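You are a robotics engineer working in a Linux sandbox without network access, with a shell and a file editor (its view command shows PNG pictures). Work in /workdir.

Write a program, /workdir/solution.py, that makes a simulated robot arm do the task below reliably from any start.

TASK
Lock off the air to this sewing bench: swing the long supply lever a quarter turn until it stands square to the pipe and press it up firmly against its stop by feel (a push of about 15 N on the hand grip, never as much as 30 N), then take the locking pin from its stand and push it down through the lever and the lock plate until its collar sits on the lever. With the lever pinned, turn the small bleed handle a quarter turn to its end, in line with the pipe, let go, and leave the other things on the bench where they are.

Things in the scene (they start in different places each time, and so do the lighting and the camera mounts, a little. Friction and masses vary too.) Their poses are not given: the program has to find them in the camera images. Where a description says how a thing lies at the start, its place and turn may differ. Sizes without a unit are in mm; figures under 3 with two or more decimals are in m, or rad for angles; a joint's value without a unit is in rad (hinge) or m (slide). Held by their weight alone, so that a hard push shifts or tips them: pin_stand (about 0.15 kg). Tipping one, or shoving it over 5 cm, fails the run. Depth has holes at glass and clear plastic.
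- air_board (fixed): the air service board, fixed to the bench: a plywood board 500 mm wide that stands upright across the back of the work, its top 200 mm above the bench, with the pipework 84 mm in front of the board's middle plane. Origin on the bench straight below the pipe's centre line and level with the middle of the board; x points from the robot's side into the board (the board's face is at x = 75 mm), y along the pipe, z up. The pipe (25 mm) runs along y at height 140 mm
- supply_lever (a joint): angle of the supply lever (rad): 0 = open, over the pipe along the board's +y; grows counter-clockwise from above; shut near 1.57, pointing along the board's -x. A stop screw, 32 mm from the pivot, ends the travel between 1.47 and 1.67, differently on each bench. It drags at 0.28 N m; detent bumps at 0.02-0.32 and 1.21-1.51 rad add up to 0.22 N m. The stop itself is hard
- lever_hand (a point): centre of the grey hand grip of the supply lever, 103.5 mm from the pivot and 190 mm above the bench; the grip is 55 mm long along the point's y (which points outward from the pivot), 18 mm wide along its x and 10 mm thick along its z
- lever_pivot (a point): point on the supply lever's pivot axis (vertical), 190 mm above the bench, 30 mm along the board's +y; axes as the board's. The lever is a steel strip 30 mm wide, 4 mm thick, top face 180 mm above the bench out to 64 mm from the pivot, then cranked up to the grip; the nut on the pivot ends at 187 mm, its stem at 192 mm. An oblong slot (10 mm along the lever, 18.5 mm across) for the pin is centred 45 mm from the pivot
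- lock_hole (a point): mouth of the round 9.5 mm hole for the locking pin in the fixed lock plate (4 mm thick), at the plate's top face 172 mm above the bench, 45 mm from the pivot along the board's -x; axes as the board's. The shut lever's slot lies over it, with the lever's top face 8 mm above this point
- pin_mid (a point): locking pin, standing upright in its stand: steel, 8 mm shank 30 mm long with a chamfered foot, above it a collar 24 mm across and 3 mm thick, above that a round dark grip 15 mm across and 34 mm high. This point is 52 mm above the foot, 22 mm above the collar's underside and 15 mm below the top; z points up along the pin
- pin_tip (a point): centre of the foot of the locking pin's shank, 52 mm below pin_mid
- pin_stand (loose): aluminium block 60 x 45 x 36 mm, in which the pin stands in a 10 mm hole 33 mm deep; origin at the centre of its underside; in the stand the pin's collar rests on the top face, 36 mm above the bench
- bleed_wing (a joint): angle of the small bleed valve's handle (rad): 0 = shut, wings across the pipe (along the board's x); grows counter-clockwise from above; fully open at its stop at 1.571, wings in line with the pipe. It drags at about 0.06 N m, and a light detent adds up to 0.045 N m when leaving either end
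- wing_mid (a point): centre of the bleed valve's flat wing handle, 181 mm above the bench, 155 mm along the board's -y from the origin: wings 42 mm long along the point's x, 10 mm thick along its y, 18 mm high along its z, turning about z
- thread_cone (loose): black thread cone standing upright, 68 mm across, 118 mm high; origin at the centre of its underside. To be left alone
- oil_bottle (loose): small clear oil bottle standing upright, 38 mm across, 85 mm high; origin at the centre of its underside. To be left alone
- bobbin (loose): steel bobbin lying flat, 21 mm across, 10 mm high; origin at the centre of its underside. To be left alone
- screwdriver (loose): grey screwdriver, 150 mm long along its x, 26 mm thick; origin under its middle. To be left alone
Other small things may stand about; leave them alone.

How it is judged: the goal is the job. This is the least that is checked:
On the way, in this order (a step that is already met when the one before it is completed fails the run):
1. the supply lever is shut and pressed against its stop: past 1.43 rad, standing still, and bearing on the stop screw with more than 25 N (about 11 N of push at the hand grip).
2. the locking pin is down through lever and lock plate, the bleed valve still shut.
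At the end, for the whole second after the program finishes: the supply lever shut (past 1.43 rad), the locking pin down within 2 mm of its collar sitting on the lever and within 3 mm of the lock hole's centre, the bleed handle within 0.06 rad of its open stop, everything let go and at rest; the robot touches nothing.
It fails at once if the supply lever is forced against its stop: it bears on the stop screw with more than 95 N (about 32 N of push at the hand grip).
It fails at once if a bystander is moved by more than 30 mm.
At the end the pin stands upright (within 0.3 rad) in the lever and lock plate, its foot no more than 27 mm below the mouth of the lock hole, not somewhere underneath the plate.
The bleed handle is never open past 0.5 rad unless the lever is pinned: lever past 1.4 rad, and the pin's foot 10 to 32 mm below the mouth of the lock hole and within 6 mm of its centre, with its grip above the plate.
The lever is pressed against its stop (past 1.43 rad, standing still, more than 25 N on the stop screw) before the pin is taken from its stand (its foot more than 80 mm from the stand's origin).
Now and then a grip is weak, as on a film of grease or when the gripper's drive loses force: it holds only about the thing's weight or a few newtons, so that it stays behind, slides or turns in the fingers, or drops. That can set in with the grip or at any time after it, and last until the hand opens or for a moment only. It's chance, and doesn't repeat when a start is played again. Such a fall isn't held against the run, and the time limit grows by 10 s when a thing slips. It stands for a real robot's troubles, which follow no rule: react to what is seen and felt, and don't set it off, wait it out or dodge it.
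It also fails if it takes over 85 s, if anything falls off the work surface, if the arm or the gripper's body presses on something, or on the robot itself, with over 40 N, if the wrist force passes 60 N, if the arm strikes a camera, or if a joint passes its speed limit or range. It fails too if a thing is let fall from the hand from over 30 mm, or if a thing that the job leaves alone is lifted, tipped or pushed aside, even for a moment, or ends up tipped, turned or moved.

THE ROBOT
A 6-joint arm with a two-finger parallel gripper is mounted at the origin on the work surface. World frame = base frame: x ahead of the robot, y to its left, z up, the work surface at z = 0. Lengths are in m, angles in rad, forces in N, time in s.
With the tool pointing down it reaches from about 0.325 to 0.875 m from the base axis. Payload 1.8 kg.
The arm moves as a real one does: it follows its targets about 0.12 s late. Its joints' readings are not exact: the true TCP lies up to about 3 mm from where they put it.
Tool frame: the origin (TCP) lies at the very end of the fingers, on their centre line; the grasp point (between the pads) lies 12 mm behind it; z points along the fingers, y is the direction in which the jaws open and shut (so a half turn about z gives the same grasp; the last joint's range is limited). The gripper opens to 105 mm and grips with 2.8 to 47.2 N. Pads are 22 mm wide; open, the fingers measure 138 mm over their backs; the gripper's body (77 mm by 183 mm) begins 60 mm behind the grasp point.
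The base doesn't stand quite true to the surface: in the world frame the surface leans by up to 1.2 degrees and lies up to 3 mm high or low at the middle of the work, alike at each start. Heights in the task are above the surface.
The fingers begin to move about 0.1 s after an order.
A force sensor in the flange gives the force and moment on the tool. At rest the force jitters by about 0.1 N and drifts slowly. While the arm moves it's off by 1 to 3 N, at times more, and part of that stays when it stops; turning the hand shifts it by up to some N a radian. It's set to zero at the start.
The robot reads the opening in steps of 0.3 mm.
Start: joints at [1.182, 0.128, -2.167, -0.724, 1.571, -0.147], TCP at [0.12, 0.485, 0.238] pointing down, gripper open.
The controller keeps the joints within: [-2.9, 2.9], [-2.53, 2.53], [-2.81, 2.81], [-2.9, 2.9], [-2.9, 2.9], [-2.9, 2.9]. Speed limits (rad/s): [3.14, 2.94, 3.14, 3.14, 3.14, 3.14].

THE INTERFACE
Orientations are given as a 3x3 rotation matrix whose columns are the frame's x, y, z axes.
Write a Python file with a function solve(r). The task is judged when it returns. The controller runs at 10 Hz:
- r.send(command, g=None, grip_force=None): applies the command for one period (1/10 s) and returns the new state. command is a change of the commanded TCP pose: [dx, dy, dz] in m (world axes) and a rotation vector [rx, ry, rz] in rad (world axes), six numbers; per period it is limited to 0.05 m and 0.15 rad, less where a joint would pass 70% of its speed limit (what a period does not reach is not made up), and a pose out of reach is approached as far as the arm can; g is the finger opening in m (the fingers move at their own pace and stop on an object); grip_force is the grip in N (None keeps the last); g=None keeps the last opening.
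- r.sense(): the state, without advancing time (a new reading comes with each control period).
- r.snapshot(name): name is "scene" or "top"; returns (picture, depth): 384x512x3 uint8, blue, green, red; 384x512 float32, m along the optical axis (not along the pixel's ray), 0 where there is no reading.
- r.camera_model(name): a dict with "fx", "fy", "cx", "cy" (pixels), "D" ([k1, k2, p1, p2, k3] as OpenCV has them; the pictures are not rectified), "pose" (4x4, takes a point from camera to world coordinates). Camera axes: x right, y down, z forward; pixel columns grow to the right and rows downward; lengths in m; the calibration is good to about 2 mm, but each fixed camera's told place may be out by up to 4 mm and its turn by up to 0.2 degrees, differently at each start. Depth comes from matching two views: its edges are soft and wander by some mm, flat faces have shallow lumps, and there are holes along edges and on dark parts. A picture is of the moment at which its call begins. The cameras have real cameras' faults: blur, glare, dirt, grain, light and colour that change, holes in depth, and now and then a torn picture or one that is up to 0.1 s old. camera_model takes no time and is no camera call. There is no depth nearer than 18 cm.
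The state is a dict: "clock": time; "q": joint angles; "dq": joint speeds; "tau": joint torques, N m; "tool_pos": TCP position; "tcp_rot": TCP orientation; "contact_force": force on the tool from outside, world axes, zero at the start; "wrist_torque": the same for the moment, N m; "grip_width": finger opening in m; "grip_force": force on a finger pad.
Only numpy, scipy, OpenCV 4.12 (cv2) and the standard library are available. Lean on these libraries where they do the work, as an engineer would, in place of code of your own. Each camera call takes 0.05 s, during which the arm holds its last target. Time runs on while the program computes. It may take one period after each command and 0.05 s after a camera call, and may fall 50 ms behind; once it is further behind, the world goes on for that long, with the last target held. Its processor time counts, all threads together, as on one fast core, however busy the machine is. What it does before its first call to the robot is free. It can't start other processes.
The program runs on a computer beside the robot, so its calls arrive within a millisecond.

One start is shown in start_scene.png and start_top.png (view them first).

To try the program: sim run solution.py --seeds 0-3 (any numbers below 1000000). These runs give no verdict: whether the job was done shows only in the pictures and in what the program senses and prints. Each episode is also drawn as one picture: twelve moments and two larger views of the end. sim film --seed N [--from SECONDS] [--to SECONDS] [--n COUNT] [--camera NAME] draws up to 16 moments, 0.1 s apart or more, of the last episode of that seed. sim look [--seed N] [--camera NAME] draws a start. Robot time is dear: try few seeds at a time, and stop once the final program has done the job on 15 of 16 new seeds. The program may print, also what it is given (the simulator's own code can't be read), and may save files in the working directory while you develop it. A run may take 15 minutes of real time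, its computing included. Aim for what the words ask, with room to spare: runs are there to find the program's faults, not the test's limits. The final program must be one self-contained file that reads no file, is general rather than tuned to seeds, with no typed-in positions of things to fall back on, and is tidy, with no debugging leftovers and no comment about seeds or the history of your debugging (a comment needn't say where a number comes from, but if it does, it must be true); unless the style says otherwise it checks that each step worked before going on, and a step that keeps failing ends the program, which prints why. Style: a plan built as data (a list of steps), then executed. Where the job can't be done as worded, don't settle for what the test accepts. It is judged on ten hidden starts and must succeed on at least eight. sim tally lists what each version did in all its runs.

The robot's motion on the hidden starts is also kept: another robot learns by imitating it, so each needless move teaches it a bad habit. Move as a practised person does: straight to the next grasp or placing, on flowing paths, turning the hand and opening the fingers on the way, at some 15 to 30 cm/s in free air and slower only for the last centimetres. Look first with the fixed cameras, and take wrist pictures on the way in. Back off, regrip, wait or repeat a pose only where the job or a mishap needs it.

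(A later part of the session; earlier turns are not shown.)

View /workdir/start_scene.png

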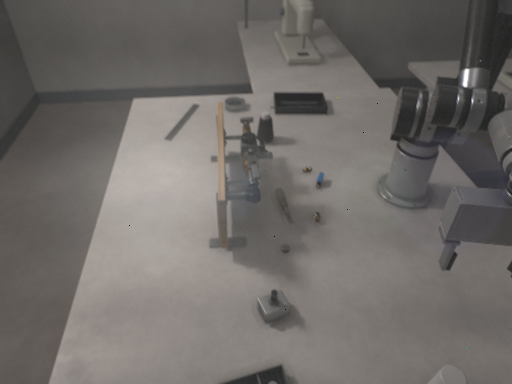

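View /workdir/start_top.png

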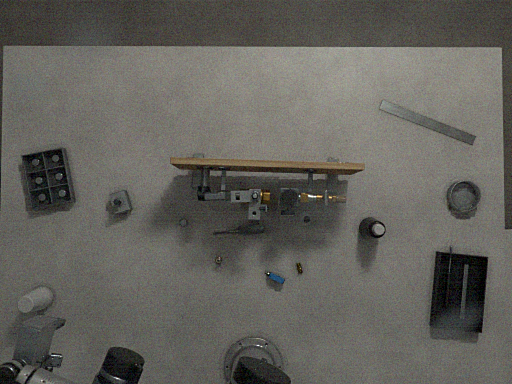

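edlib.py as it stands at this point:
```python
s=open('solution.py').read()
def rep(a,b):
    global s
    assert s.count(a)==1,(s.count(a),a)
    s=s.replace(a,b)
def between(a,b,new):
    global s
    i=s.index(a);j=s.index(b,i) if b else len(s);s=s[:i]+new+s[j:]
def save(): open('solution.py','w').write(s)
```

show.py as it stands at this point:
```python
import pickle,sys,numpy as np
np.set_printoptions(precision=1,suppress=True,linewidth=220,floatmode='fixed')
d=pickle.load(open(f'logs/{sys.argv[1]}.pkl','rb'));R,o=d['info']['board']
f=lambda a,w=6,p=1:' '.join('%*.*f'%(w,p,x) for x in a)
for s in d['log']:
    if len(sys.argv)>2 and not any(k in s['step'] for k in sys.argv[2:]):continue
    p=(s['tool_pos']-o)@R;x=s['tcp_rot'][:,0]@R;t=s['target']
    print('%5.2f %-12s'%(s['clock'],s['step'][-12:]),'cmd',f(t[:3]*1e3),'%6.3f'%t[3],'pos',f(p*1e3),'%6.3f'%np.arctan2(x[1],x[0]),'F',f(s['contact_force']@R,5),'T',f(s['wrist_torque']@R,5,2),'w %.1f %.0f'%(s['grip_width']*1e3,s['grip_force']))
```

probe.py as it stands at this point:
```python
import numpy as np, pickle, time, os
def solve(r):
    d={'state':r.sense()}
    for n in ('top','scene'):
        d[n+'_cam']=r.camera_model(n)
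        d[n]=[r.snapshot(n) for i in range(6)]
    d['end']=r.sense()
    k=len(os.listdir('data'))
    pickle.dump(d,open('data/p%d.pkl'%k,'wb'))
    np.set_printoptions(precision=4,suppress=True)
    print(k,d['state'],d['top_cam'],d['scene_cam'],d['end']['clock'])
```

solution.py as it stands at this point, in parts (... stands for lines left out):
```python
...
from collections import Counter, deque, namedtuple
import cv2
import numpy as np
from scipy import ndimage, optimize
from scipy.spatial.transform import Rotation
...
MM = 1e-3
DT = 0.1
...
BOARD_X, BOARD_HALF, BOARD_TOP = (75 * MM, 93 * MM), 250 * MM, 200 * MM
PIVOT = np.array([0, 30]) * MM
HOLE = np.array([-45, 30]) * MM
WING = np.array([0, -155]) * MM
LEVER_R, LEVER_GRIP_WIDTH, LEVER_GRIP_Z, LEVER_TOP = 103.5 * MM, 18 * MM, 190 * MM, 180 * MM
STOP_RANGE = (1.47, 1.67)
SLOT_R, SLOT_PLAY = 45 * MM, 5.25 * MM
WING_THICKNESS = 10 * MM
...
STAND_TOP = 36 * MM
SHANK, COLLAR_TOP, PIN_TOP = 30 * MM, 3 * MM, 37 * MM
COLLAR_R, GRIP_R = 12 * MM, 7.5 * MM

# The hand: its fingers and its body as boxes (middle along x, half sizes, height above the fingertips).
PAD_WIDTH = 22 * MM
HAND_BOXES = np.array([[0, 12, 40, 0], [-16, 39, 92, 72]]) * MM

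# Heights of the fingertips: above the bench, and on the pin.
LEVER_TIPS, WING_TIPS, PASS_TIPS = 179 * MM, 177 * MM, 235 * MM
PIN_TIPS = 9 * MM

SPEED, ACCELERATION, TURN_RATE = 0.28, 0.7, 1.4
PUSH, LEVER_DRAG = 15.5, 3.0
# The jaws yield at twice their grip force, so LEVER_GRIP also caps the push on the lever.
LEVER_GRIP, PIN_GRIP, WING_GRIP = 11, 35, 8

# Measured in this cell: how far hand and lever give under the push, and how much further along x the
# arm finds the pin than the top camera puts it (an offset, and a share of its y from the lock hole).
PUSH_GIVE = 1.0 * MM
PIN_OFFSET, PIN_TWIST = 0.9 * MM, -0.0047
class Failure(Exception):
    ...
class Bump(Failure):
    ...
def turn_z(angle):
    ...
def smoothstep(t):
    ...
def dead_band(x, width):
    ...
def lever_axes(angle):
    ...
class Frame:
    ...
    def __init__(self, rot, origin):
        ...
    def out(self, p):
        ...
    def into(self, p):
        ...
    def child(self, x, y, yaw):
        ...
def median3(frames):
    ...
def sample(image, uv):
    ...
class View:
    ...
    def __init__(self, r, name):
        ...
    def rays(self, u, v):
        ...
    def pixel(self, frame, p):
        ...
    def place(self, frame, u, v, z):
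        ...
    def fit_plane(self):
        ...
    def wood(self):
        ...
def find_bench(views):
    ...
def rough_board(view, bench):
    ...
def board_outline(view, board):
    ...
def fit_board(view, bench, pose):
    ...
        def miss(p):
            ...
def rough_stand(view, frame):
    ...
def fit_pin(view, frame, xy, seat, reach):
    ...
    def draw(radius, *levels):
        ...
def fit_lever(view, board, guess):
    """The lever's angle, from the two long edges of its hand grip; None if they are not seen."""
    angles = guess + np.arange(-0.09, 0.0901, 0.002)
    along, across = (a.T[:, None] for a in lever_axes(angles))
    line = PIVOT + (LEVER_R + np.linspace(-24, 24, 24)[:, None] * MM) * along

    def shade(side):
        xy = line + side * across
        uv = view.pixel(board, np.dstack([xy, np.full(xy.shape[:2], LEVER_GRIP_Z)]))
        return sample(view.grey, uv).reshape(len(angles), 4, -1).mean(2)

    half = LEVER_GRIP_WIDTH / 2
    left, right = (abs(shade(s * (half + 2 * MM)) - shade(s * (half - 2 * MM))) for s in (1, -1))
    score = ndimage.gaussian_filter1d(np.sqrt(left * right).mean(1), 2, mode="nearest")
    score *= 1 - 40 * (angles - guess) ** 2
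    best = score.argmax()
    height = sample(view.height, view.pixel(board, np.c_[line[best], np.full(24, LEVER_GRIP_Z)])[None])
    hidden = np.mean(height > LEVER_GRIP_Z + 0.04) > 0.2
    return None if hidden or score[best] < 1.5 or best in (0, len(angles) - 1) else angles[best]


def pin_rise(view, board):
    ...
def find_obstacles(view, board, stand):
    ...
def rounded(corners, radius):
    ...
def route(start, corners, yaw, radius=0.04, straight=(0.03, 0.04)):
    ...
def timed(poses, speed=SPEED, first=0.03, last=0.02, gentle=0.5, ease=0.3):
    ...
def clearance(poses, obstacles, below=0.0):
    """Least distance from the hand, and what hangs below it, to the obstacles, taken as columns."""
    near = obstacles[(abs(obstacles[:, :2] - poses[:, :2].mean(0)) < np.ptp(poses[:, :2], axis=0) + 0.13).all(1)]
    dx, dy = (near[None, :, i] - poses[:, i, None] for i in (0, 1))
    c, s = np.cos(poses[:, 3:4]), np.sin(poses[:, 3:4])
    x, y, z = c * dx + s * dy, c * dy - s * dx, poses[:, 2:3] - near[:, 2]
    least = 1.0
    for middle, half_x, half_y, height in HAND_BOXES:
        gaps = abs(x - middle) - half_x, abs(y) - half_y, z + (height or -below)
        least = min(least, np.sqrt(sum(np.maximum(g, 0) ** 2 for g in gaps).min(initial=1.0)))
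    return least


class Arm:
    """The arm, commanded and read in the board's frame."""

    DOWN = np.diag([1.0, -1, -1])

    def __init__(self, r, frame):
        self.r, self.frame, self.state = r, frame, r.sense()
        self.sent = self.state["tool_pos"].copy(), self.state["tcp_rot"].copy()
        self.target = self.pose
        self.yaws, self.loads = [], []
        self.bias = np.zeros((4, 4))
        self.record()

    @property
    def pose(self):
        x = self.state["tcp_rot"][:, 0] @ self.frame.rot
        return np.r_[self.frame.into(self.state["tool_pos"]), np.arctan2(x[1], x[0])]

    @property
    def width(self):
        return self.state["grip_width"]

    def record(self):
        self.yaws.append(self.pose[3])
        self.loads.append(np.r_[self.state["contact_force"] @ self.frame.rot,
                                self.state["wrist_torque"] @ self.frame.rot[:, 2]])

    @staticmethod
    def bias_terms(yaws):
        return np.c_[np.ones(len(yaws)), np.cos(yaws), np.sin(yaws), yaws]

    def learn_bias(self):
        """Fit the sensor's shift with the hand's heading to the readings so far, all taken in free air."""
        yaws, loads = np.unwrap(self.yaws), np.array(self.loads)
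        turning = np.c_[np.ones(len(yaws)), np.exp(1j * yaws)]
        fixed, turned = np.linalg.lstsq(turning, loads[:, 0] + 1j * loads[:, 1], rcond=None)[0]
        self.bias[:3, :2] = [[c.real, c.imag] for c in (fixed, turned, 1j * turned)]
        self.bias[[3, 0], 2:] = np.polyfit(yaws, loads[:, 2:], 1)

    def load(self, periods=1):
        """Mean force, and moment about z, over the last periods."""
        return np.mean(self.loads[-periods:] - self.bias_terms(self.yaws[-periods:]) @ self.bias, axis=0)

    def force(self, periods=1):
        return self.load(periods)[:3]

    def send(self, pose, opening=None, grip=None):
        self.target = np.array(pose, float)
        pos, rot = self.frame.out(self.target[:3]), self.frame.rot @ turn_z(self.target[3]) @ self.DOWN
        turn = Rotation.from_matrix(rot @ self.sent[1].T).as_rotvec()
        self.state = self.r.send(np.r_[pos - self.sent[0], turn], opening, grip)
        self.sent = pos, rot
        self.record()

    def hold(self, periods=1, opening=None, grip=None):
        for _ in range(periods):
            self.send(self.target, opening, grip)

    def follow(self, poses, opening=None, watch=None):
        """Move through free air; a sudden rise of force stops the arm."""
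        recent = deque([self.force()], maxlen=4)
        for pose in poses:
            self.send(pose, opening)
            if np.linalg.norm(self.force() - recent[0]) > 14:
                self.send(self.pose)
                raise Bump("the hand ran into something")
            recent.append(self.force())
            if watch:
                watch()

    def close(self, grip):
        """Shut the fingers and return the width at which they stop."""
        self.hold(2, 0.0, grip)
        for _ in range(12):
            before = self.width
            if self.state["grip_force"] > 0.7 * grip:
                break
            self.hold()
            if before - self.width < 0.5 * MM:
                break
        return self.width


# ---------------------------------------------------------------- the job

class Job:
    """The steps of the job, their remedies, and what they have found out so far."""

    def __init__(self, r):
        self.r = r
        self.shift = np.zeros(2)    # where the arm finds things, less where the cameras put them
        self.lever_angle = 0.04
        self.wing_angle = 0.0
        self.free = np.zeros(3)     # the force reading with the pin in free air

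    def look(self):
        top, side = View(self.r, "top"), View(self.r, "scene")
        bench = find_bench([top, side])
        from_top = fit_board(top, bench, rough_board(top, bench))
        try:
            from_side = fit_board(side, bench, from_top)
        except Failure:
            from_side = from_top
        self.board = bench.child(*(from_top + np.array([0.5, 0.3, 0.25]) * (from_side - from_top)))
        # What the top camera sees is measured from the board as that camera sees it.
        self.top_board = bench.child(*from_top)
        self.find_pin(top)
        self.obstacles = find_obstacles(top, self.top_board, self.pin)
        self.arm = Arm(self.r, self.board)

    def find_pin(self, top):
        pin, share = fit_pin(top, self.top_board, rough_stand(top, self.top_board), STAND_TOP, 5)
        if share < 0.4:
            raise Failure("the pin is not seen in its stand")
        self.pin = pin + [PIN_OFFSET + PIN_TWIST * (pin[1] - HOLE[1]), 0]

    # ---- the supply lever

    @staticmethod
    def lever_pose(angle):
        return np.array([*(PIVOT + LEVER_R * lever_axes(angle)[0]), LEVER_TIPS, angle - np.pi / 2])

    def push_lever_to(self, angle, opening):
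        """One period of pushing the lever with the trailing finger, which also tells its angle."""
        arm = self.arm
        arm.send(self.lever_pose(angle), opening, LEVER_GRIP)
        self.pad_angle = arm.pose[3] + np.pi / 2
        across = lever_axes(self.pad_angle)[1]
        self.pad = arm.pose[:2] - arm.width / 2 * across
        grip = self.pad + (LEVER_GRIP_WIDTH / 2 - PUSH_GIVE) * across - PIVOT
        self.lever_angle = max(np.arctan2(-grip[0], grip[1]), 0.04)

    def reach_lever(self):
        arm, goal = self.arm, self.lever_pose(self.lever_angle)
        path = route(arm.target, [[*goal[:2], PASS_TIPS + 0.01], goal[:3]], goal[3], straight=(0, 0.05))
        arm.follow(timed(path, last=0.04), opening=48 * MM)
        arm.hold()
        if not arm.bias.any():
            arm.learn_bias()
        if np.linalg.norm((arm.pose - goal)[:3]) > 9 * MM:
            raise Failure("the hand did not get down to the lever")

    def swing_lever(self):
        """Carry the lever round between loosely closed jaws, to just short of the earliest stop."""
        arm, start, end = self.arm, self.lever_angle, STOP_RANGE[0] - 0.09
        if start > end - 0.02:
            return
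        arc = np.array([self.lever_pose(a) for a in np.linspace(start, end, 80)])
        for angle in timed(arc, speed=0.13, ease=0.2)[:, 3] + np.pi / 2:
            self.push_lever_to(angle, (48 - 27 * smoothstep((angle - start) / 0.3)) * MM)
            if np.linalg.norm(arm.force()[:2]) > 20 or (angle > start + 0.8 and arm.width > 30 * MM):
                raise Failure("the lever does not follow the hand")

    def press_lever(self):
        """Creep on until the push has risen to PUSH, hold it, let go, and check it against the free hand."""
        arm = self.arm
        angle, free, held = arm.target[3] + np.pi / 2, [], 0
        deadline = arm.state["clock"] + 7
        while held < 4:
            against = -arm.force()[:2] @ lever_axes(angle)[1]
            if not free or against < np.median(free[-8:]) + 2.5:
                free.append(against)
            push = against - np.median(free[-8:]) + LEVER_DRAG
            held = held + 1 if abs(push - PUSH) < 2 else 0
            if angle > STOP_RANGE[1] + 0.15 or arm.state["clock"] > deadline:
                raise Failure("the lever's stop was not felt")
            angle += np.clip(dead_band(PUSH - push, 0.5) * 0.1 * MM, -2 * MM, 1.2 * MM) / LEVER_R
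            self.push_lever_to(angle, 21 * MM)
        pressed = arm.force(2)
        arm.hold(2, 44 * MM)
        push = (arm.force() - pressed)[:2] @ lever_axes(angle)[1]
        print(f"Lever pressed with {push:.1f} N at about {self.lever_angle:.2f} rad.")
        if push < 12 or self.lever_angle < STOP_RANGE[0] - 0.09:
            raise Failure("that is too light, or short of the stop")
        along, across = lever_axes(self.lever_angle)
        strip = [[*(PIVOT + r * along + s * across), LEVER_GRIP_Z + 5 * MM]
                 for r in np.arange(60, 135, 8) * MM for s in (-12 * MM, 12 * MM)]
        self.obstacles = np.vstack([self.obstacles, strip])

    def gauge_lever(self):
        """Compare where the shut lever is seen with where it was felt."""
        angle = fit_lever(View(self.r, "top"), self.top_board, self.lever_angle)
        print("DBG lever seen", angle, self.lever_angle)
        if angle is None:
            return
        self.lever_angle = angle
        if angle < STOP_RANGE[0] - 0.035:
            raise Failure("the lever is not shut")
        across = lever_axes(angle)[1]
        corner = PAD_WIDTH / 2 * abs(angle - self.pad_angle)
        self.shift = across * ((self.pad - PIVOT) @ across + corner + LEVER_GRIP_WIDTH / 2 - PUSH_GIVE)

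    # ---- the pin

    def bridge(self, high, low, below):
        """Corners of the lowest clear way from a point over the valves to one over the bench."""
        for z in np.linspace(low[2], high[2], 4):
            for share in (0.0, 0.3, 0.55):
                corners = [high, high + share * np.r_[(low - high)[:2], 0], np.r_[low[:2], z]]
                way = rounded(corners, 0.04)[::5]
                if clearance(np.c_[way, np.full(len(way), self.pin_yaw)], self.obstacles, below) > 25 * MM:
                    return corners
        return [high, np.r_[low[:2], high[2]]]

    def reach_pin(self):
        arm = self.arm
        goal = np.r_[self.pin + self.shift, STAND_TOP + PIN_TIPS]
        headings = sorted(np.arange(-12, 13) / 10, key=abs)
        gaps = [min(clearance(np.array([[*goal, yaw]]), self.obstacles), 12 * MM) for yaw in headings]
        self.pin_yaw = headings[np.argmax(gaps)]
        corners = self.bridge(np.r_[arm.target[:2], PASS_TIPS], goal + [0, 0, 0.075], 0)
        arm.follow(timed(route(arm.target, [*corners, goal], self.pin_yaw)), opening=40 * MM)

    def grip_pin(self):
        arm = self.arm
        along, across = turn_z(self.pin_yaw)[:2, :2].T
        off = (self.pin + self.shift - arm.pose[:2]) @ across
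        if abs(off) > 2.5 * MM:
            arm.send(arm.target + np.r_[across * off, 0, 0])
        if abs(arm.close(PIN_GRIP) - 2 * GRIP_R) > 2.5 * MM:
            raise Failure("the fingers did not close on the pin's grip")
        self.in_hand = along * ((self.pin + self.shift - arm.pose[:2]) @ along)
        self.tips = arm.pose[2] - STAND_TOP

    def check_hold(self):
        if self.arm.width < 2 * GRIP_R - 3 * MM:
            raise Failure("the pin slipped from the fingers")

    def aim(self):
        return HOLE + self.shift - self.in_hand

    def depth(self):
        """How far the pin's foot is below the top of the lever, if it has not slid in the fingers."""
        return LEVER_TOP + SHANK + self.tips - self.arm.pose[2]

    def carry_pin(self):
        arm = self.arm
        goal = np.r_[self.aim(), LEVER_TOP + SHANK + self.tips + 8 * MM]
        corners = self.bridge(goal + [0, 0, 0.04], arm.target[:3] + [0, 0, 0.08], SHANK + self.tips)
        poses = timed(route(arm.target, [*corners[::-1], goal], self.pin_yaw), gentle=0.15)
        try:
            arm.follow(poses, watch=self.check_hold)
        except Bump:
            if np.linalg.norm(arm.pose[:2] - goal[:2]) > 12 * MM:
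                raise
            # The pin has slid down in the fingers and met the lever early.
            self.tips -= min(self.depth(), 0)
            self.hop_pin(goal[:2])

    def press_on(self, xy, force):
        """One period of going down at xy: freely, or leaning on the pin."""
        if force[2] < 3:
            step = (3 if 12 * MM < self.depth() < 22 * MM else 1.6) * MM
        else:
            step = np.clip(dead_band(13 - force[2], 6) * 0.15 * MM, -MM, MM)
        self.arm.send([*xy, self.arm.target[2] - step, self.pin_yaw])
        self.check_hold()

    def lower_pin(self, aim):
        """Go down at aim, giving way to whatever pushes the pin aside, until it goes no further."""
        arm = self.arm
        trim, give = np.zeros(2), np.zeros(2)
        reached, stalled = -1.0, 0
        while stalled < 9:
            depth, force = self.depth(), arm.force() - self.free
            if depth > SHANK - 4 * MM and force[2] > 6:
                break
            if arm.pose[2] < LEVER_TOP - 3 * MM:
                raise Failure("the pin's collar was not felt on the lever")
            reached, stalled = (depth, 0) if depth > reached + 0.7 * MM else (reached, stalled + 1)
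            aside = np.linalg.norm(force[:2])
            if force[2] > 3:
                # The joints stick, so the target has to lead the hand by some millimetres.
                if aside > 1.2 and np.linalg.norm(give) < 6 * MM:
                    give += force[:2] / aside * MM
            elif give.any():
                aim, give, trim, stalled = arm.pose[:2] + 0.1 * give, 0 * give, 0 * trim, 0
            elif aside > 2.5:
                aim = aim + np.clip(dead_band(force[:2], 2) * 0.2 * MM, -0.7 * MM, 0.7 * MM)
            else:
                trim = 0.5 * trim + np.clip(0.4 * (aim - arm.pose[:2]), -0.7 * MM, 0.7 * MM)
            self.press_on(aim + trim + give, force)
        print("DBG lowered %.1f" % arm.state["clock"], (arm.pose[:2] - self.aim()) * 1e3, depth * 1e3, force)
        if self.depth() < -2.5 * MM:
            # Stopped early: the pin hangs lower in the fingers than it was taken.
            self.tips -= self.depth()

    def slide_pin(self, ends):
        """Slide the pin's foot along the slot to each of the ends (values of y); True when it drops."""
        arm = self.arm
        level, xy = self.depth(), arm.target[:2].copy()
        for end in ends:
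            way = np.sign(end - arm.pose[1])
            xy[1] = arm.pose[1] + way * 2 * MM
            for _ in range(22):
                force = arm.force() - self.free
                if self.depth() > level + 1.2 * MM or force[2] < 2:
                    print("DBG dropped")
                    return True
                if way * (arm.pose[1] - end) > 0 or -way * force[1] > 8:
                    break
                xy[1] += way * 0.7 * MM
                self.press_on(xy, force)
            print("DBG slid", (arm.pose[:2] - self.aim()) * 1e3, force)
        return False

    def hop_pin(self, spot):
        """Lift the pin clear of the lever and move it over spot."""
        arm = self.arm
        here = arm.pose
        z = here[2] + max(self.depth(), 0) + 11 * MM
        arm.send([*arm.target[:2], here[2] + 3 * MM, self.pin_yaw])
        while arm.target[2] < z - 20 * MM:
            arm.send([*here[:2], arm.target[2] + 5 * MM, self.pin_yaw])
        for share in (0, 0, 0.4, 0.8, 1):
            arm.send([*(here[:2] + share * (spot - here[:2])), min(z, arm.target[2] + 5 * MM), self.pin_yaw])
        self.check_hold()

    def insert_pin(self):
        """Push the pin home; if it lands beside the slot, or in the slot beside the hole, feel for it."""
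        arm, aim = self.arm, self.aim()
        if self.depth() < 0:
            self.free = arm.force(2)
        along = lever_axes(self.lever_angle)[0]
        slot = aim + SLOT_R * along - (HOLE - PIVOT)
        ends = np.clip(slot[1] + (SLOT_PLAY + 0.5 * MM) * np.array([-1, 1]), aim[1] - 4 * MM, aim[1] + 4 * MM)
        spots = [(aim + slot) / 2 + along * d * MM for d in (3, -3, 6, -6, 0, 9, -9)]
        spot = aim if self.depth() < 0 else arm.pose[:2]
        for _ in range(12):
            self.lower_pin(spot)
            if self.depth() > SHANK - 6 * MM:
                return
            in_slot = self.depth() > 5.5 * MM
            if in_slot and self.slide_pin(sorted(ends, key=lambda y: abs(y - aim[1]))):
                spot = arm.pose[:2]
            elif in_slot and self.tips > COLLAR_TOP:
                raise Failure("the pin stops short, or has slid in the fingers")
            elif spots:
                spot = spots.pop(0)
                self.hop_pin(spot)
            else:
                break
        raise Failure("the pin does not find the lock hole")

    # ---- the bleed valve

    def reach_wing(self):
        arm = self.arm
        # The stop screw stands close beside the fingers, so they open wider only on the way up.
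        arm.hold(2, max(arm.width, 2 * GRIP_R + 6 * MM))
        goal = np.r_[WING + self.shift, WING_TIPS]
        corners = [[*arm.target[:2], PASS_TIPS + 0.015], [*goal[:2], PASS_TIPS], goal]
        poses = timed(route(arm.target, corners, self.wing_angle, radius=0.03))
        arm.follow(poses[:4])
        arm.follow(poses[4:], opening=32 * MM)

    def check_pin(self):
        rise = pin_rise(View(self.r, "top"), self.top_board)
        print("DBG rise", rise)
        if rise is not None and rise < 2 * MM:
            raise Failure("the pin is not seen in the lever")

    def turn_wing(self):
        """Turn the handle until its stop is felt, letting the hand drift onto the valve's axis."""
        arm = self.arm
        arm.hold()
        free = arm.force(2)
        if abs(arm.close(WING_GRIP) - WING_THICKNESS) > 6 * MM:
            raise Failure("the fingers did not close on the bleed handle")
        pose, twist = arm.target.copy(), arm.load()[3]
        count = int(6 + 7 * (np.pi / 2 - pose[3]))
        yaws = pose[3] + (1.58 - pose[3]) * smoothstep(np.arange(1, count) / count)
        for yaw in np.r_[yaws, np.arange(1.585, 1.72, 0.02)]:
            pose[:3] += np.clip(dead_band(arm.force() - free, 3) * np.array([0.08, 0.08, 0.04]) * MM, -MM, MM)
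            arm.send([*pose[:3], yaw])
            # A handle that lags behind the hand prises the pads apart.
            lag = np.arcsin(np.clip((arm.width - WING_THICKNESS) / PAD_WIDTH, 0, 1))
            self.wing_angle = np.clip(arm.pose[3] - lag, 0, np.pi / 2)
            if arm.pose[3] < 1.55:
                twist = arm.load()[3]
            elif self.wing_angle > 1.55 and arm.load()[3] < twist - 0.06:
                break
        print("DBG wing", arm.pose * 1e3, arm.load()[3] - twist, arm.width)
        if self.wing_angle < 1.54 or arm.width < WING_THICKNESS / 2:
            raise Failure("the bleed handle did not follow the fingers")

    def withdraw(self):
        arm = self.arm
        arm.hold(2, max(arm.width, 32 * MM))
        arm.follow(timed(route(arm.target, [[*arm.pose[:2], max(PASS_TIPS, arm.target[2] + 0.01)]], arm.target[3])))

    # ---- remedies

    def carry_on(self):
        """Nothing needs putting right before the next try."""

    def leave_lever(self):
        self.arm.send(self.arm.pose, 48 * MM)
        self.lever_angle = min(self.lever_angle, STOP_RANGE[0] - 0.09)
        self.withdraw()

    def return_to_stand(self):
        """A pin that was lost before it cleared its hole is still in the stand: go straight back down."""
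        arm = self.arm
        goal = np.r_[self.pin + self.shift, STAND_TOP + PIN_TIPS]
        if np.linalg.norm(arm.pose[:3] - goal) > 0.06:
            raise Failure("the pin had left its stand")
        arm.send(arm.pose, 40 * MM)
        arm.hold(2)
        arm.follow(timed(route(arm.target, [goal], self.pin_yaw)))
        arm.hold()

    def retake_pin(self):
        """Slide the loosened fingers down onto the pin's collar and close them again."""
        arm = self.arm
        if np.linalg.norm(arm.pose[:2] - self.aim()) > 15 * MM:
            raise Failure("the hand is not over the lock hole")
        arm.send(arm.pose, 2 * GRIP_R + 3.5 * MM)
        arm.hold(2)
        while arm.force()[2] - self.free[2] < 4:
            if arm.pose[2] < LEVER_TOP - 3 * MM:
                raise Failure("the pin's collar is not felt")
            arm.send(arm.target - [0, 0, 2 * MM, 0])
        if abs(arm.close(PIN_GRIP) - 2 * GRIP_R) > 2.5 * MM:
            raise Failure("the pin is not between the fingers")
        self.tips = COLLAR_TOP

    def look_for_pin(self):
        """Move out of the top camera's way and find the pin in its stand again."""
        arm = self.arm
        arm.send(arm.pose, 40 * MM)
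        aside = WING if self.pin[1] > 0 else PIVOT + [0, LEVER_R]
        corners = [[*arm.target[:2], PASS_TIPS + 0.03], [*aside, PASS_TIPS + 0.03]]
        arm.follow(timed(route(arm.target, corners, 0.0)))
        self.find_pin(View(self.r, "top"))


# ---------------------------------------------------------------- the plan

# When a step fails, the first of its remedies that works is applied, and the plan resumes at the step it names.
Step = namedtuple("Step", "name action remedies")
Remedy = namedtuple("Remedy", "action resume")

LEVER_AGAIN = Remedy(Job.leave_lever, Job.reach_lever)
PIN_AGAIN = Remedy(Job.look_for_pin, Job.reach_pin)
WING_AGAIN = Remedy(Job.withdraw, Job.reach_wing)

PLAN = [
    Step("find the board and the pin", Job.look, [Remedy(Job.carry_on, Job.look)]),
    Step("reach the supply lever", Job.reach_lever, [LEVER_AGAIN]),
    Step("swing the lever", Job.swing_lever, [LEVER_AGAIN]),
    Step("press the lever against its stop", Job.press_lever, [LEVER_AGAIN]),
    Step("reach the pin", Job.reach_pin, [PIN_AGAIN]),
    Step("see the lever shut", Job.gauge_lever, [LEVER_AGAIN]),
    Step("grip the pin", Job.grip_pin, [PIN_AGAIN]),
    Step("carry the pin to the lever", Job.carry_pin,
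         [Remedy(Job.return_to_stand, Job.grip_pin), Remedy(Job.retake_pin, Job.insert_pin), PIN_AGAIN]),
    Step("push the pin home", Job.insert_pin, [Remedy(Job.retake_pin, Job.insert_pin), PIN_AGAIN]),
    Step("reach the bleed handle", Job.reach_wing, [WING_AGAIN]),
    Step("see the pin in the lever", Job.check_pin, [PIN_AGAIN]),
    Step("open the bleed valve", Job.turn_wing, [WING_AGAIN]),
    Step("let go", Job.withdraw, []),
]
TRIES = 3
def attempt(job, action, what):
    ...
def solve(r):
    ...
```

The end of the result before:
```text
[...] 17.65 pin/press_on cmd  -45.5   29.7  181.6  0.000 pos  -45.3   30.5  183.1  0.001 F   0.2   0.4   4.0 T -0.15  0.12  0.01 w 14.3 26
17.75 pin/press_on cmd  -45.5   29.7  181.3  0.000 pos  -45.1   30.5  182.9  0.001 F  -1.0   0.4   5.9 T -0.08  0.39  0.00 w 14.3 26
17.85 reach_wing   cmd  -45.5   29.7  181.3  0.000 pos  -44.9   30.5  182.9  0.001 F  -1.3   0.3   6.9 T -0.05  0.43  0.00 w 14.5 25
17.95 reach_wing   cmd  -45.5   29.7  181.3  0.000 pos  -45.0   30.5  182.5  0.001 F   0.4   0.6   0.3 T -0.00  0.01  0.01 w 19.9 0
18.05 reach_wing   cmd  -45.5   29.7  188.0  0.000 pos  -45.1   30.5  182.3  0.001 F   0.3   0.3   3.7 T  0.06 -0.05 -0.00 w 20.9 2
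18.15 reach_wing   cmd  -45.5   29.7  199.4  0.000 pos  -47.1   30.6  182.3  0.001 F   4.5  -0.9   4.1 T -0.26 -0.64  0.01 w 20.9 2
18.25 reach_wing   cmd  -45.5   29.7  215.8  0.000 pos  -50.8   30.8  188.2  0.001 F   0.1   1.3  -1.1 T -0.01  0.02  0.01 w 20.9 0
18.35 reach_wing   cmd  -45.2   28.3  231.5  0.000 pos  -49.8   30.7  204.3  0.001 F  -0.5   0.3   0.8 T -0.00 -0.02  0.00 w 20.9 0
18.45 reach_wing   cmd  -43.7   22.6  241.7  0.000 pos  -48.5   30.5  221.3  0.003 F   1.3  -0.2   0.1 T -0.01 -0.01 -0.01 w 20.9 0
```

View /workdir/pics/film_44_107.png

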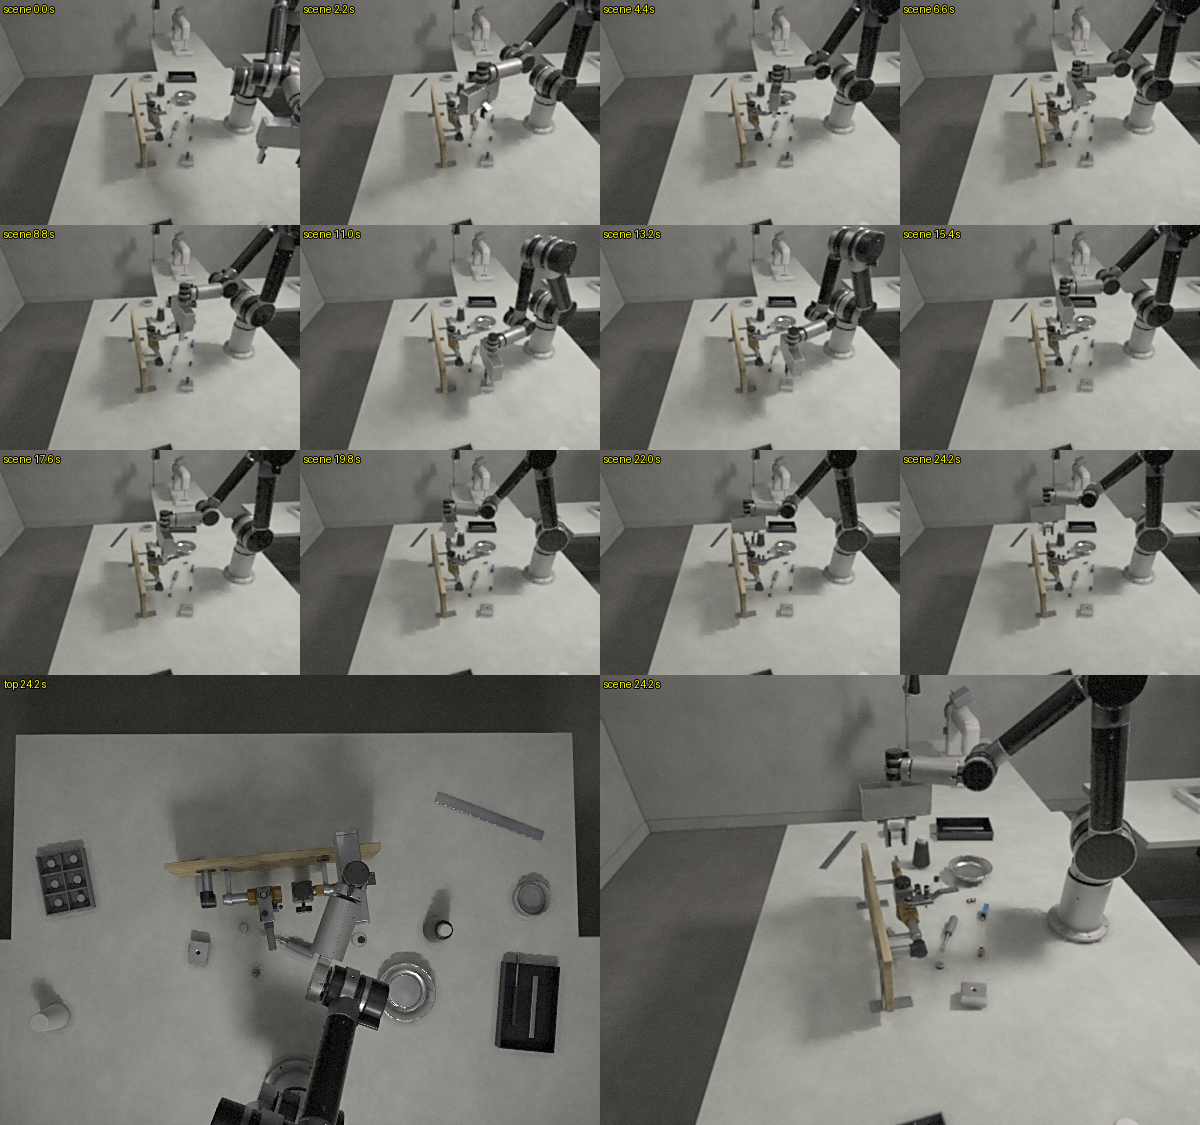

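```bash
cd /workdir; cat > ed6.py <<'E'
from edlib import *
rep('''            if np.linalg.norm(self.force() - recent[0]) > 14:
''','''            now, before = self.force(), recent[0]
            if np.linalg.norm(now - before) > 14 and np.linalg.norm(now) > np.linalg.norm(before) + 5:
''')
rep('recent.append(self.force())','recent.append(now)')
rep('''        off = (self.pin + self.shift - arm.pose[:2]) @ across
        if abs(off) > 2.5 * MM:
''','''        off = (self.pin + self.shift - arm.target[:2]) @ across
        if abs(off) > 2 * MM:
''')
rep('np.arange(-0.09, 0.0901, 0.002)','np.arange(-0.11, 0.1101, 0.002)')
rep('1 - 40 * (angles','1 - 25 * (angles')
rep('push < 12 or self.lever_angle < STOP_RANGE[0] - 0.09','push < 12 or self.lever_angle < STOP_RANGE[0] - 0.11')
rep('''    def check_hold(self):
        if self.arm.width < 2 * GRIP_R - 3 * MM:
''','''    def holds_pin(self):
        return abs(self.arm.width - 2 * GRIP_R) < 2.5 * MM

    def check_hold(self):
        if self.arm.width < 2 * GRIP_R - 2.5 * MM:
''')
rep('''        if abs(arm.close(PIN_GRIP) - 2 * GRIP_R) > 2.5 * MM:
            raise Failure("the fingers did not''','''        arm.close(PIN_GRIP)
        if not self.holds_pin():
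            raise Failure("the fingers did not''')
rep('''        if abs(arm.close(PIN_GRIP) - 2 * GRIP_R) > 2.5 * MM:
            raise Failure("the pin is not between''','''        arm.close(PIN_GRIP)
        if not self.holds_pin():
            raise Failure("the pin is not between''')
rep('''        corners = self.bridge(goal + [0, 0, 0.04], arm.target[:3] + [0, 0, 0.08], SHANK + self.tips)
''','''        lifted = np.r_[arm.target[:2], min(arm.target[2] + 0.08, goal[2] + 0.04)]
        corners = self.bridge(goal + [0, 0, 0.04], lifted, SHANK + self.tips)
''')
rep('''    def return_to_stand(self):''','''    def keep_pin(self):
        """With the pin still in the hand, the way can be tried again from here."""
        self.arm.hold(2)
        self.check_hold()

    def return_to_stand(self):''')
rep('''        if np.linalg.norm(arm.pose[:2] - self.aim()) > 15 * MM:
            raise Failure("the hand is not over the lock hole")
''','''        if np.linalg.norm(arm.pose[:2] - self.aim()) > 15 * MM or (self.holds_pin() and self.depth() < 4 * MM):
            raise Failure("the pin is not in the lever's slot")
''')
rep('''        arm = self.arm
        arm.send(arm.pose, 40 * MM)
        aside''','''        arm = self.arm
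        if self.holds_pin():
            raise Failure("it is still in the hand")
        arm.send(arm.pose, 2 * GRIP_R + 6 * MM)
        aside''')
rep('''         [Remedy(Job.return_to_stand, Job.grip_pin), Remedy(Job.retake_pin, Job.insert_pin), PIN_AGAIN]),
    Step("push the pin home", Job.insert_pin, [Remedy(Job.retake_pin, Job.insert_pin), PIN_AGAIN]),''','''         [Remedy(Job.keep_pin, Job.carry_pin), Remedy(Job.return_to_stand, Job.grip_pin), PUSH_AGAIN, PIN_AGAIN]),
    Step("push the pin home", Job.insert_pin, [PUSH_AGAIN, PIN_AGAIN]),''')
rep('WING_AGAIN = Remedy','PUSH_AGAIN = Remedy(Job.retake_pin, Job.insert_pin)\nWING_AGAIN = Remedy')
rep('''        self.arm.hold(2)
        self.check_hold()
''','''        self.check_hold()
        self.arm.hold(2)
''')
save()
E
python3 ed6.py
cat > fault.txt <<'E'

_send=Arm.send; _S={'n':0}
def _fsend(self,pose,opening=None,grip=None):
    import sys
    fr=sys._getframe(1);names=[]
    while fr: names.append(fr.f_code.co_name);fr=fr.f_back
    z=self.pose[2]
    for F in FAULTS:
        st=_S.get(F,0)
        if F=='stay' and 'carry_pin' in names and st<2:
            opening=.017 if z<.072 else 0; _S[F]=2 if z>=.072 else 1
        if F.startswith('slide') and 'carry_pin' in names and st<9 and _S.get('stay',2*('stay' not in FAULTS))>=2 and (_S.get('regrip') or 'stay' not in FAULTS):
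            if st==0:
                p=self.target.copy();_send(self,p,.017);_send(self,p);h=float(F[5:])*MM
                for i in range(10):_send(self,p+[0,0,h*min(1,i/5),0])
                for i in range(3):_send(self,self.target,0)
                _S['z']=self.target[2];_S[F]=1
            pose=np.array(pose);pose[2]=max(pose[2],_S['z'])
        if F=='stay' and st==2 and 'grip_pin' in names:_S['regrip']=1
        if F=='drop' and 'insert_pin' in names and st<4: opening=.018 if st<3 else 0; _S[F]=st+1
        if F=='lever' and 'press_lever' in names and st<2:
            if opening==44*MM:_S[F]=2
            else: grip=2.8
        if F=='lever' and 'leave_lever' in names:_S[F]=2
        if F=='wing' and 'turn_wing' in names and st<2 and self.pose[3]>.5: opening=.03;_S[F]=1
        if F=='wing' and 'withdraw' in names and st==1:_S[F]=2
    _send(self,pose,opening,grip)
Arm.send=_fsend
E
sed -i "s/fr=_sys._getframe(1); arm=/fr=_sys._getframe(1); arm=/" wrap.txt
f(){ (cat solution.py; echo "FAULTS=$2"; cat fault.txt wrap.txt) > dev.py; sim run dev.py --seeds $1 | grep -v -e drawn -e printed; }
f 107 "['lever','stay','slide15','wing']"; f 104 "['drop']"
```

```text
seed 107: stopped at 10.58 s: the force at the wrist passed 60 N (10.58 s)
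  peaks (forces smoothed over 0.04 s; joint_speed as a share of its limit): {'wrist_N': 67.75, 'joint_speed': 0.44}
    Could not press the lever against its stop: the lever's stop was not felt.
1 run
seed 104: ran (24.2 s)
  peaks (forces smoothed over 0.04 s; joint_speed as a share of its limit): {'wrist_N': 30.8, 'joint_speed': 0.47}
    Lever pressed with 14.3 N at about 1.50 rad.
    DBG lever seen 1.523448259962658 1.501448259962658
    Could not push the pin home: the pin slipped from the fingers.
    DBG lowered 17.1 [2.06 0.35] 30.427722019114285 [-14.68  -4.57  22.22]
    DBG rise 0.025322765
    DBG wing [   1.09 -153.6   178.17 1599.99] -0.1719572775080953 0.0102
    The air is locked off and the bleed valve is open.
    LOG 41a1
1 run
```

```bash
cd /workdir; python3 - <<'E'
s=open('wrap.txt').read()
s=s.replace("""        for n in ('top','scene'):
            for i in range(3): w.snapshot(n)
        cams={n:r.camera_model(n) for n in('top','scene')}
""","""        try:
            for n in ('top','scene'):
                for i in range(3): w.snapshot(n)
        except BaseException: pass
""").replace("    w=_R(r)\n","    w=_R(r); cams={n:r.camera_model(n) for n in('top','scene')}\n")
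open('wrap.txt','w').write(s)
E
sim film --seed 107 --from 8.5 --to 10.5 --n 12 --camera scene
cat > f.sh <<'E'
#!/bin/bash
cd /workdir; (cat solution.py; echo "FAULTS=$2"; cat fault.txt wrap.txt) > dev.py; sim run dev.py --seeds $1 | grep -v -e drawn -e printed
E
chmod +x f.sh; ./f.sh 107 "['lever']"; python3 show.py b839 press_lever leave reach_lever| tail -48
```

```text
picture: /workdir/pics/part_0_107.png
seed 107: stopped at 10.58 s: the force at the wrist passed 60 N (10.58 s)
  peaks (forces smoothed over 0.04 s; joint_speed as a share of its limit): {'wrist_N': 67.75, 'joint_speed': 0.44}
    Could not press the lever against its stop: the lever's stop was not felt.
    LOG b839
1 run
 5.80 ush_lever_to cmd -103.3   36.7  179.0 -0.065 pos -103.0   38.7  179.8 -0.078 F  -0.9   3.4  -3.5 T  0.50 -0.24 -0.10 w 20.9 1
 5.90 ush_lever_to cmd -103.4   35.5  179.0 -0.054 pos -103.0   37.5  179.9 -0.067 F  -1.0   4.3  -3.5 T  0.50 -0.25 -0.11 w 20.9 1
 6.00 ush_lever_to cmd -103.4   34.4  179.0 -0.043 pos -103.1   36.2  179.9 -0.055 F  -0.9   4.1  -2.5 T  0.48 -0.22 -0.10 w 20.9 1
 6.10 ush_lever_to cmd -103.4   33.2  179.0 -0.031 pos -103.1   35.1  179.9 -0.044 F  -0.8   4.2  -2.3 T  0.48 -0.23 -0.09 w 20.9 1
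 6.20 ush_lever_to cmd -103.5   32.1  179.0 -0.020 pos -103.1   33.9  180.0 -0.033 F  -0.8   3.4  -3.0 T  0.50 -0.28 -0.10 w 20.9 1
 6.30 ush_lever_to cmd -103.5   30.9  179.0 -0.009 pos -103.1   32.7  180.0 -0.022 F  -2.4   3.2  -2.3 T  0.50 -0.31 -0.11 w 20.9 1
 6.40 ush_lever_to cmd -103.5   29.7  179.0  0.003 pos -103.1   31.5  180.0 -0.010 F  -1.7   3.4  -2.3 T  0.51 -0.36 -0.12 w 20.9 1
 6.50 ush_lever_to cmd -103.5   28.5  179.0  0.015 pos -103.1   30.3  180.0  0.001 F  -0.9   3.7  -3.1 T  0.53 -0.39 -0.11 w 20.9 1
 6.60 ush_lever_to cmd -103.5   27.3  179.0  0.026 pos -103.1   29.2  180.0  0.013 F   0.6   4.1  -2.4 T  0.52 -0.42 -0.11 w 20.9 1
 6.70 ush_lever_to cmd -103.4   26.1  179.0  0.037 pos -103.0   28.0  180.1  0.025 F  -0.3   4.3  -1.9 T  0.50 -0.39 -0.13 w 20.9 1
 6.80 ush_lever_to cmd -103.4   25.0  179.0  0.049 pos -103.0   26.8  180.1  0.036 F   0.3   4.1  -1.6 T  0.51 -0.48 -0.13 w 20.9 1
 6.90 ush_lever_to cmd -103.3   23.8  179.0  0.060 pos -102.9   26.0  180.1  0.048 F   1.8   6.4  -1.8 T  1.03 -0.62 -0.07 w 21.2 3
 7.00 ush_lever_to cmd -103.3   22.8  179.0  0.069 pos -102.8   25.0  180.1  0.059 F   2.6   6.4  -1.7 T  1.04 -0.86 -0.09 w 23.0 3
 7.10 ush_lever_to cmd -103.2   21.8  179.0  0.079 pos -102.7   24.0  180.1  0.069 F   2.7   7.3  -1.3 T  1.05 -0.94 -0.14 w 24.7 3
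 7.20 ush_lever_to cmd -103.1   20.9  179.0  0.088 pos -102.7   23.0  180.1  0.077 F   2.5   7.7  -0.5 T  1.06 -0.93 -0.20 w 26.8 3
 7.30 ush_lever_to cmd -103.0   20.1  179.0  0.096 pos -102.5   22.1  180.2  0.086 F   2.7   7.3  -1.5 T  1.03 -0.88 -0.24 w 28.6 3
 7.40 ush_lever_to cmd -102.9   19.2  179.0  0.105 pos -102.5   21.2  180.2  0.095 F   2.5   6.9  -1.0 T  1.08 -0.97 -0.25 w 30.3 3
 7.50 ush_lever_to cmd -102.8   18.2  179.0  0.114 pos -102.4   20.5  180.2  0.103 F   3.8   6.4  -0.9 T  1.13 -1.13 -0.24 w 32.1 3
 7.60 ush_lever_to cmd -102.7   17.1  179.0  0.125 pos -102.4   19.5  180.2  0.113 F   3.1   6.3   0.1 T  1.15 -1.02 -0.24 w 34.2 3
 7.70 ush_lever_to cmd -102.5   15.9  179.0  0.137 pos -102.3   18.4  180.2  0.123 F   3.5   7.7   0.4 T  1.15 -1.02 -0.24 w 36.5 3
 7.80 ush_lever_to cmd -102.4   14.8  179.0  0.147 pos -102.3   17.3  180.2  0.135 F   3.5   7.2   0.3 T  1.16 -1.02 -0.28 w 39.0 3
 7.90 ush_lever_to cmd -102.2   13.7  179.0  0.159 pos -102.3   16.2  180.2  0.145 F   4.4   7.4   1.2 T  1.15 -1.00 -0.26 w 41.3 3
 8.00 ush_lever_to cmd -102.0   12.5  179.0  0.170 pos -102.2   15.0  180.2  0.157 F   4.7   6.9   0.9 T  1.18 -1.03 -0.26 w 43.9 3
 8.10 ush_lever_to cmd -101.8   11.3  179.0  0.182 pos -102.2   14.0  180.1  0.168 F   3.5   6.5   0.1 T  1.19 -1.05 -0.29 w 46.4 3
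 8.20 ush_lever_to cmd -101.6   10.1  179.0  0.193 pos -102.2   12.9  180.1  0.180 F   3.7   6.3   0.8 T  1.21 -1.06 -0.33 w 48.7 3
 8.30 ush_lever_to cmd -101.3    9.0  179.0  0.205 pos -102.2   11.8  180.1  0.191 F   3.7   7.6   0.7 T  1.23 -1.09 -0.35 w 51.3 3
 8.40 ush_lever_to cmd -101.1    7.8  179.0  0.216 pos -102.2   10.6  180.1  0.203 F   3.8   7.0   0.6 T  1.25 -1.10 -0.34 w 53.8 3
 8.50 ush_lever_to cmd -100.8    6.6  179.0  0.228 pos -102.1    9.5  180.1  0.214 F   4.1   7.0   0.4 T  1.29 -1.12 -0.35 w 56.4 3
 8.60 ush_lever_to cmd -100.6    5.5  179.0  0.239 pos -102.1    8.4  180.1  0.226 F   4.1   7.5  -0.4 T  1.33 -1.17 -0.37 w 58.9 3
 8.70 ush_lever_to cmd -100.3    4.3  179.0  0.251 pos -102.1    7.4  180.0  0.237 F   4.9   7.6   0.7 T  1.31 -1.15 -0.38 w 61.2 3
 8.80 leave_lever  cmd -102.1    7.4  180.0  0.237 pos -102.1    6.8  180.0  0.243 F   4.3   7.3   0.7 T  1.34 -1.15 -0.39 w 62.7 3
 8.90 ver/withdraw cmd -102.1    7.4  180.0  0.237 pos -102.2    6.7  180.4  0.240 F   1.9   6.7  -4.6 T  1.09 -0.82 -0.30 w 62.7 3
 9.00 ver/withdraw cmd -102.1    7.4  180.0  0.237 pos -102.2    6.7  180.8  0.237 F  -2.5   5.8  -6.0 T  0.84 -0.02 -0.15 w 62.7 3
 9.10 ver/withdraw cmd -102.1    7.3  186.9  0.237 pos -102.6    6.7  181.1  0.236 F   1.3   3.2  -1.3 T  0.51 -0.50 -0.20 w 62.7 1
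 9.20 ver/withdraw cmd -102.1    7.2  198.4  0.237 pos -105.7    7.1  183.4  0.236 F  -2.3   0.3  -0.8 T  0.00 -0.01 -0.07 w 62.7 0
 9.30 ver/withdraw cmd -102.1    7.0  211.3  0.237 pos -105.3    7.0  193.8  0.236 F  -2.3   1.0  -1.0 T -0.01 -0.04 -0.09 w 62.7 0
 9.40 ver/withdraw cmd -102.2    6.9  221.4  0.237 pos -104.5    6.7  207.3  0.236 F  -2.4   0.9   0.4 T  0.02 -0.05 -0.10 w 62.7 0
 9.50 ver/withdraw cmd -102.2    6.7  228.7  0.237 pos -104.0    6.5  219.0  0.236 F  -0.8   0.9  -0.0 T  0.00 -0.03 -0.08 w 62.7 0
 9.60 ver/withdraw cmd -102.2    6.7  233.0  0.237 pos -103.9    6.4  227.0  0.236 F  -1.0  -0.9  -0.6 T  0.03 -0.03 -0.03 w 62.7 0
 9.70 ver/withdraw cmd -102.2    6.7  235.0  0.237 pos -103.8    6.1  231.9  0.235 F  -1.6  -0.0   0.0 T  0.02 -0.03 -0.08 w 62.7 0
 9.80 reach_lever  cmd -102.1   13.2  236.4  0.204 pos -103.0    6.0  234.6  0.225 F  -1.9  -0.6  -0.6 T -0.02 -0.05 -0.09 w 62.7 0
 9.90 reach_lever  cmd -101.9   24.4  237.6  0.127 pos -102.6   10.6  235.9  0.190 F  -2.7  -0.7  -0.6 T -0.02 -0.06 -0.10 w 52.0 0
10.00 reach_lever  cmd -101.8   36.6  234.8  0.033 pos -102.3   20.3  236.8  0.123 F  -0.8  -0.5   0.6 T -0.01 -0.03 -0.04 w 48.5 0
10.10 reach_lever  cmd -101.7   44.8  227.0 -0.053 pos -102.4   31.7  236.8  0.040 F  -2.7   0.7  -1.2 T  0.01  0.04 -0.09 w 47.9 0
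10.20 reach_lever  cmd -101.6   49.1  213.7 -0.146 pos  -98.0   40.2  235.5 -0.046 F  -1.4  -0.1   0.4 T  0.03 -0.08 -0.10 w 47.9 0
10.30 reach_lever  cmd -101.6   49.6  200.9 -0.186 pos  -97.5   45.4  223.9 -0.126 F  -2.5   1.1   0.3 T -0.00 -0.01 -0.13 w 47.9 0
10.40 reach_lever  cmd -101.6   49.6  190.8 -0.191 pos  -98.0   47.1  209.8 -0.173 F  -2.7   0.1   0.5 T -0.00 -0.02 -0.09 w 47.9 0
10.50 reach_lever  cmd -101.6   49.6  183.5 -0.191 pos  -98.3   47.4  198.1 -0.190 F  -2.5   1.4   0.2 T -0.03 -0.00 -0.11 w 47.9 0
```

```bash
cd /workdir; cat > ed7.py <<'E'
from edlib import *
rep('''        self.arm.send(self.arm.pose, 48 * MM)
        self.lever_angle = min(self.lever_angle, STOP_RANGE[0] - 0.09)
        self.withdraw()
''','''        self.arm.send(self.arm.pose, max(self.arm.width + 8 * MM, LEVER_OPENING))
        self.arm.hold()
        self.withdraw()
''')
rep('opening=48 * MM)','opening=LEVER_OPENING)')
rep('''            self.push_lever_to(angle, (48 - 27 * smoothstep((angle - start) / 0.3)) * MM)
            if np.linalg.norm(arm.force()[:2]) > 20 or (angle > start + 0.8 and arm.width > 30 * MM):
''','''            self.push_lever_to(angle, LEVER_OPENING + (LEVER_CAGE - LEVER_OPENING) * smoothstep((angle - start) / 0.3))
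            if np.linalg.norm(arm.force()[:2]) > 20 or (angle > start + 0.9 and arm.width > LEVER_CAGE + 8 * MM):
''')
rep('''        angle, free, held = arm.target[3] + np.pi / 2, [], 0
''','''        # Coming from the swing, the first readings hold the lever's drag; after a fresh start they do not.
        drag, opening = LEVER_DRAG, LEVER_CAGE
        if arm.width > LEVER_CAGE + 3 * MM:
            drag, opening = 0, LEVER_CAGE + 5 * MM
            arm.hold(4, opening, LEVER_GRIP)
        angle, free, held = arm.target[3] + np.pi / 2, [], 0
''')
rep('np.median(free[-8:]) + LEVER_DRAG','np.median(free[-8:]) + drag')
rep('''            angle += np.clip(''','''            if arm.width > opening + 8 * MM:
                raise Failure("the fingers give way")
            angle += np.clip(''')
rep('self.push_lever_to(angle, 21 * MM)','self.push_lever_to(angle, opening)')
rep('STOP_RANGE[1] + 0.15','STOP_RANGE[1] + 0.2')
rep('PIN_TIPS = 9 * MM\n','''PIN_TIPS = 9 * MM

# Openings of the jaws.
LEVER_OPENING, LEVER_CAGE, PIN_OPENING, PIN_RELEASE, WING_OPENING = np.array([54, 21, 46, 21, 32]) * MM
''')
rep('opening=40 * MM','opening=PIN_OPENING')
rep('arm.send(arm.pose, 40 * MM)','arm.send(arm.pose, PIN_OPENING)')
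rep('arm.hold(2, 44 * MM)','arm.hold(2, PIN_OPENING)')
rep('max(arm.width, 2 * GRIP_R + 6 * MM)','max(arm.width, PIN_RELEASE)')
rep('arm.send(arm.pose, 2 * GRIP_R + 6 * MM)','arm.send(arm.pose, max(arm.width, PIN_RELEASE))')
rep('opening=32 * MM','opening=WING_OPENING')
rep('max(arm.width, 32 * MM)','max(arm.width, WING_OPENING)')
rep('11, 35, 8','11, 30, 8')
rep('''            raise Failure("the pin slipped from the fingers")
''','''            raise Failure("the pin slipped from the fingers")
        self.weakest = min(self.weakest, self.arm.state["grip_force"])
''')
rep('''        self.tips = arm.pose[2] - STAND_TOP
''','''        self.tips = arm.pose[2] - STAND_TOP
        self.weakest = PIN_GRIP
''')
rep('''        try:
            arm.follow(poses, watch=self.check_hold)
''','''        descent = np.flatnonzero(poses[:, 2] > goal[2] + 18 * MM)[-1] + 1
        try:
            arm.follow(poses[:descent], watch=self.check_hold)
            # After a lapse of the grip the pin may hang lower, so the rest of the way is then felt.
            if self.weakest > 0.7 * PIN_GRIP or arm.state["grip_force"] < 0.9 * PIN_GRIP:
                arm.follow(poses[descent:], watch=self.check_hold)
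''')
save()
E
python3 ed7.py; sed -i 's/if opening==44\*MM/if opening==PIN_OPENING/' fault.txt; ./f.sh 107 "['lever','stay','slide15','wing']"; ./f.sh 103 "['slide20']"
```

```text
seed 107: ran (45.9 s)
  peaks (forces smoothed over 0.04 s; joint_speed as a share of its limit): {'wrist_N': 44.96, 'joint_speed': 0.47}
    Could not press the lever against its stop: the fingers give way.
    Lever pressed with 15.3 N at about 1.59 rad.
    DBG lever seen 1.645478907287431 1.591478907287431
    Could not carry the pin to the lever: the pin slipped from the fingers.
    Could not keep pin: the pin slipped from the fingers.
    Could not return to stand: the pin had left its stand.
    Could not retake pin: the pin is not in the lever's slot.
    DBG lever seen 1.645478907287431 1.645478907287431
    DBG lowered 27.6 [0.52 0.1 ] 15.438291874772524 [ 3.38 -0.92 13.5 ]
    DBG slid [0.52 1.71] [ 2.4  -9.54 13.54]
    DBG slid [ 0.9  -1.91] [ 0.41  8.48 18.12]
    Could not push the pin home: the pin stops short, or has slid in the fingers.
    DBG lowered 31.1 [ 3.5  -0.62] 30.12053419192437 [-16.01   4.84  28.7 ]
    DBG rise 0.02099149
    DBG wing [  -0.2  -149.1   177.89 1682.71] 0.017678106863970103 0.030090000000000002
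    Could not open the bleed valve: the bleed handle did not follow the fingers.
    DBG rise 0.017543703
    Could not open the bleed valve: the fingers did not close on the bleed handle.
    DBG rise 0.011562347
    DBG wing [  -0.   -149.39  178.72 1598.22] -0.14964873128536108 0.0102
    The air is locked off and the bleed valve is open.
    LOG b839
1 run
seed 103: ran (28.9 s)
  peaks (forces smoothed over 0.04 s; joint_speed as a share of its limit): {'wrist_N': 19.94, 'joint_speed': 0.47}
    Lever pressed with 14.8 N at about 1.67 rad.
    DBG lever seen 1.6461317454183737 1.6681317454183737
    DBG lowered 19.1 [ 1.65 -0.83] 7.496967686442202 [ 0.22 -0.91 10.02]
    DBG slid [2.15 2.5 ] [ 0.45 -5.03 15.32]
    DBG dropped
    DBG lowered 22.1 [ 0.4  -3.02] 26.654361853172297 [-1.61  2.85  8.71]
    DBG rise 0.020966694
    DBG wing [  -0.02 -157.66  177.98 1600.42] -0.13318638052143913 0.0102
    The air is locked off and the bleed valve is open.
    LOG 0eea
1 run
```

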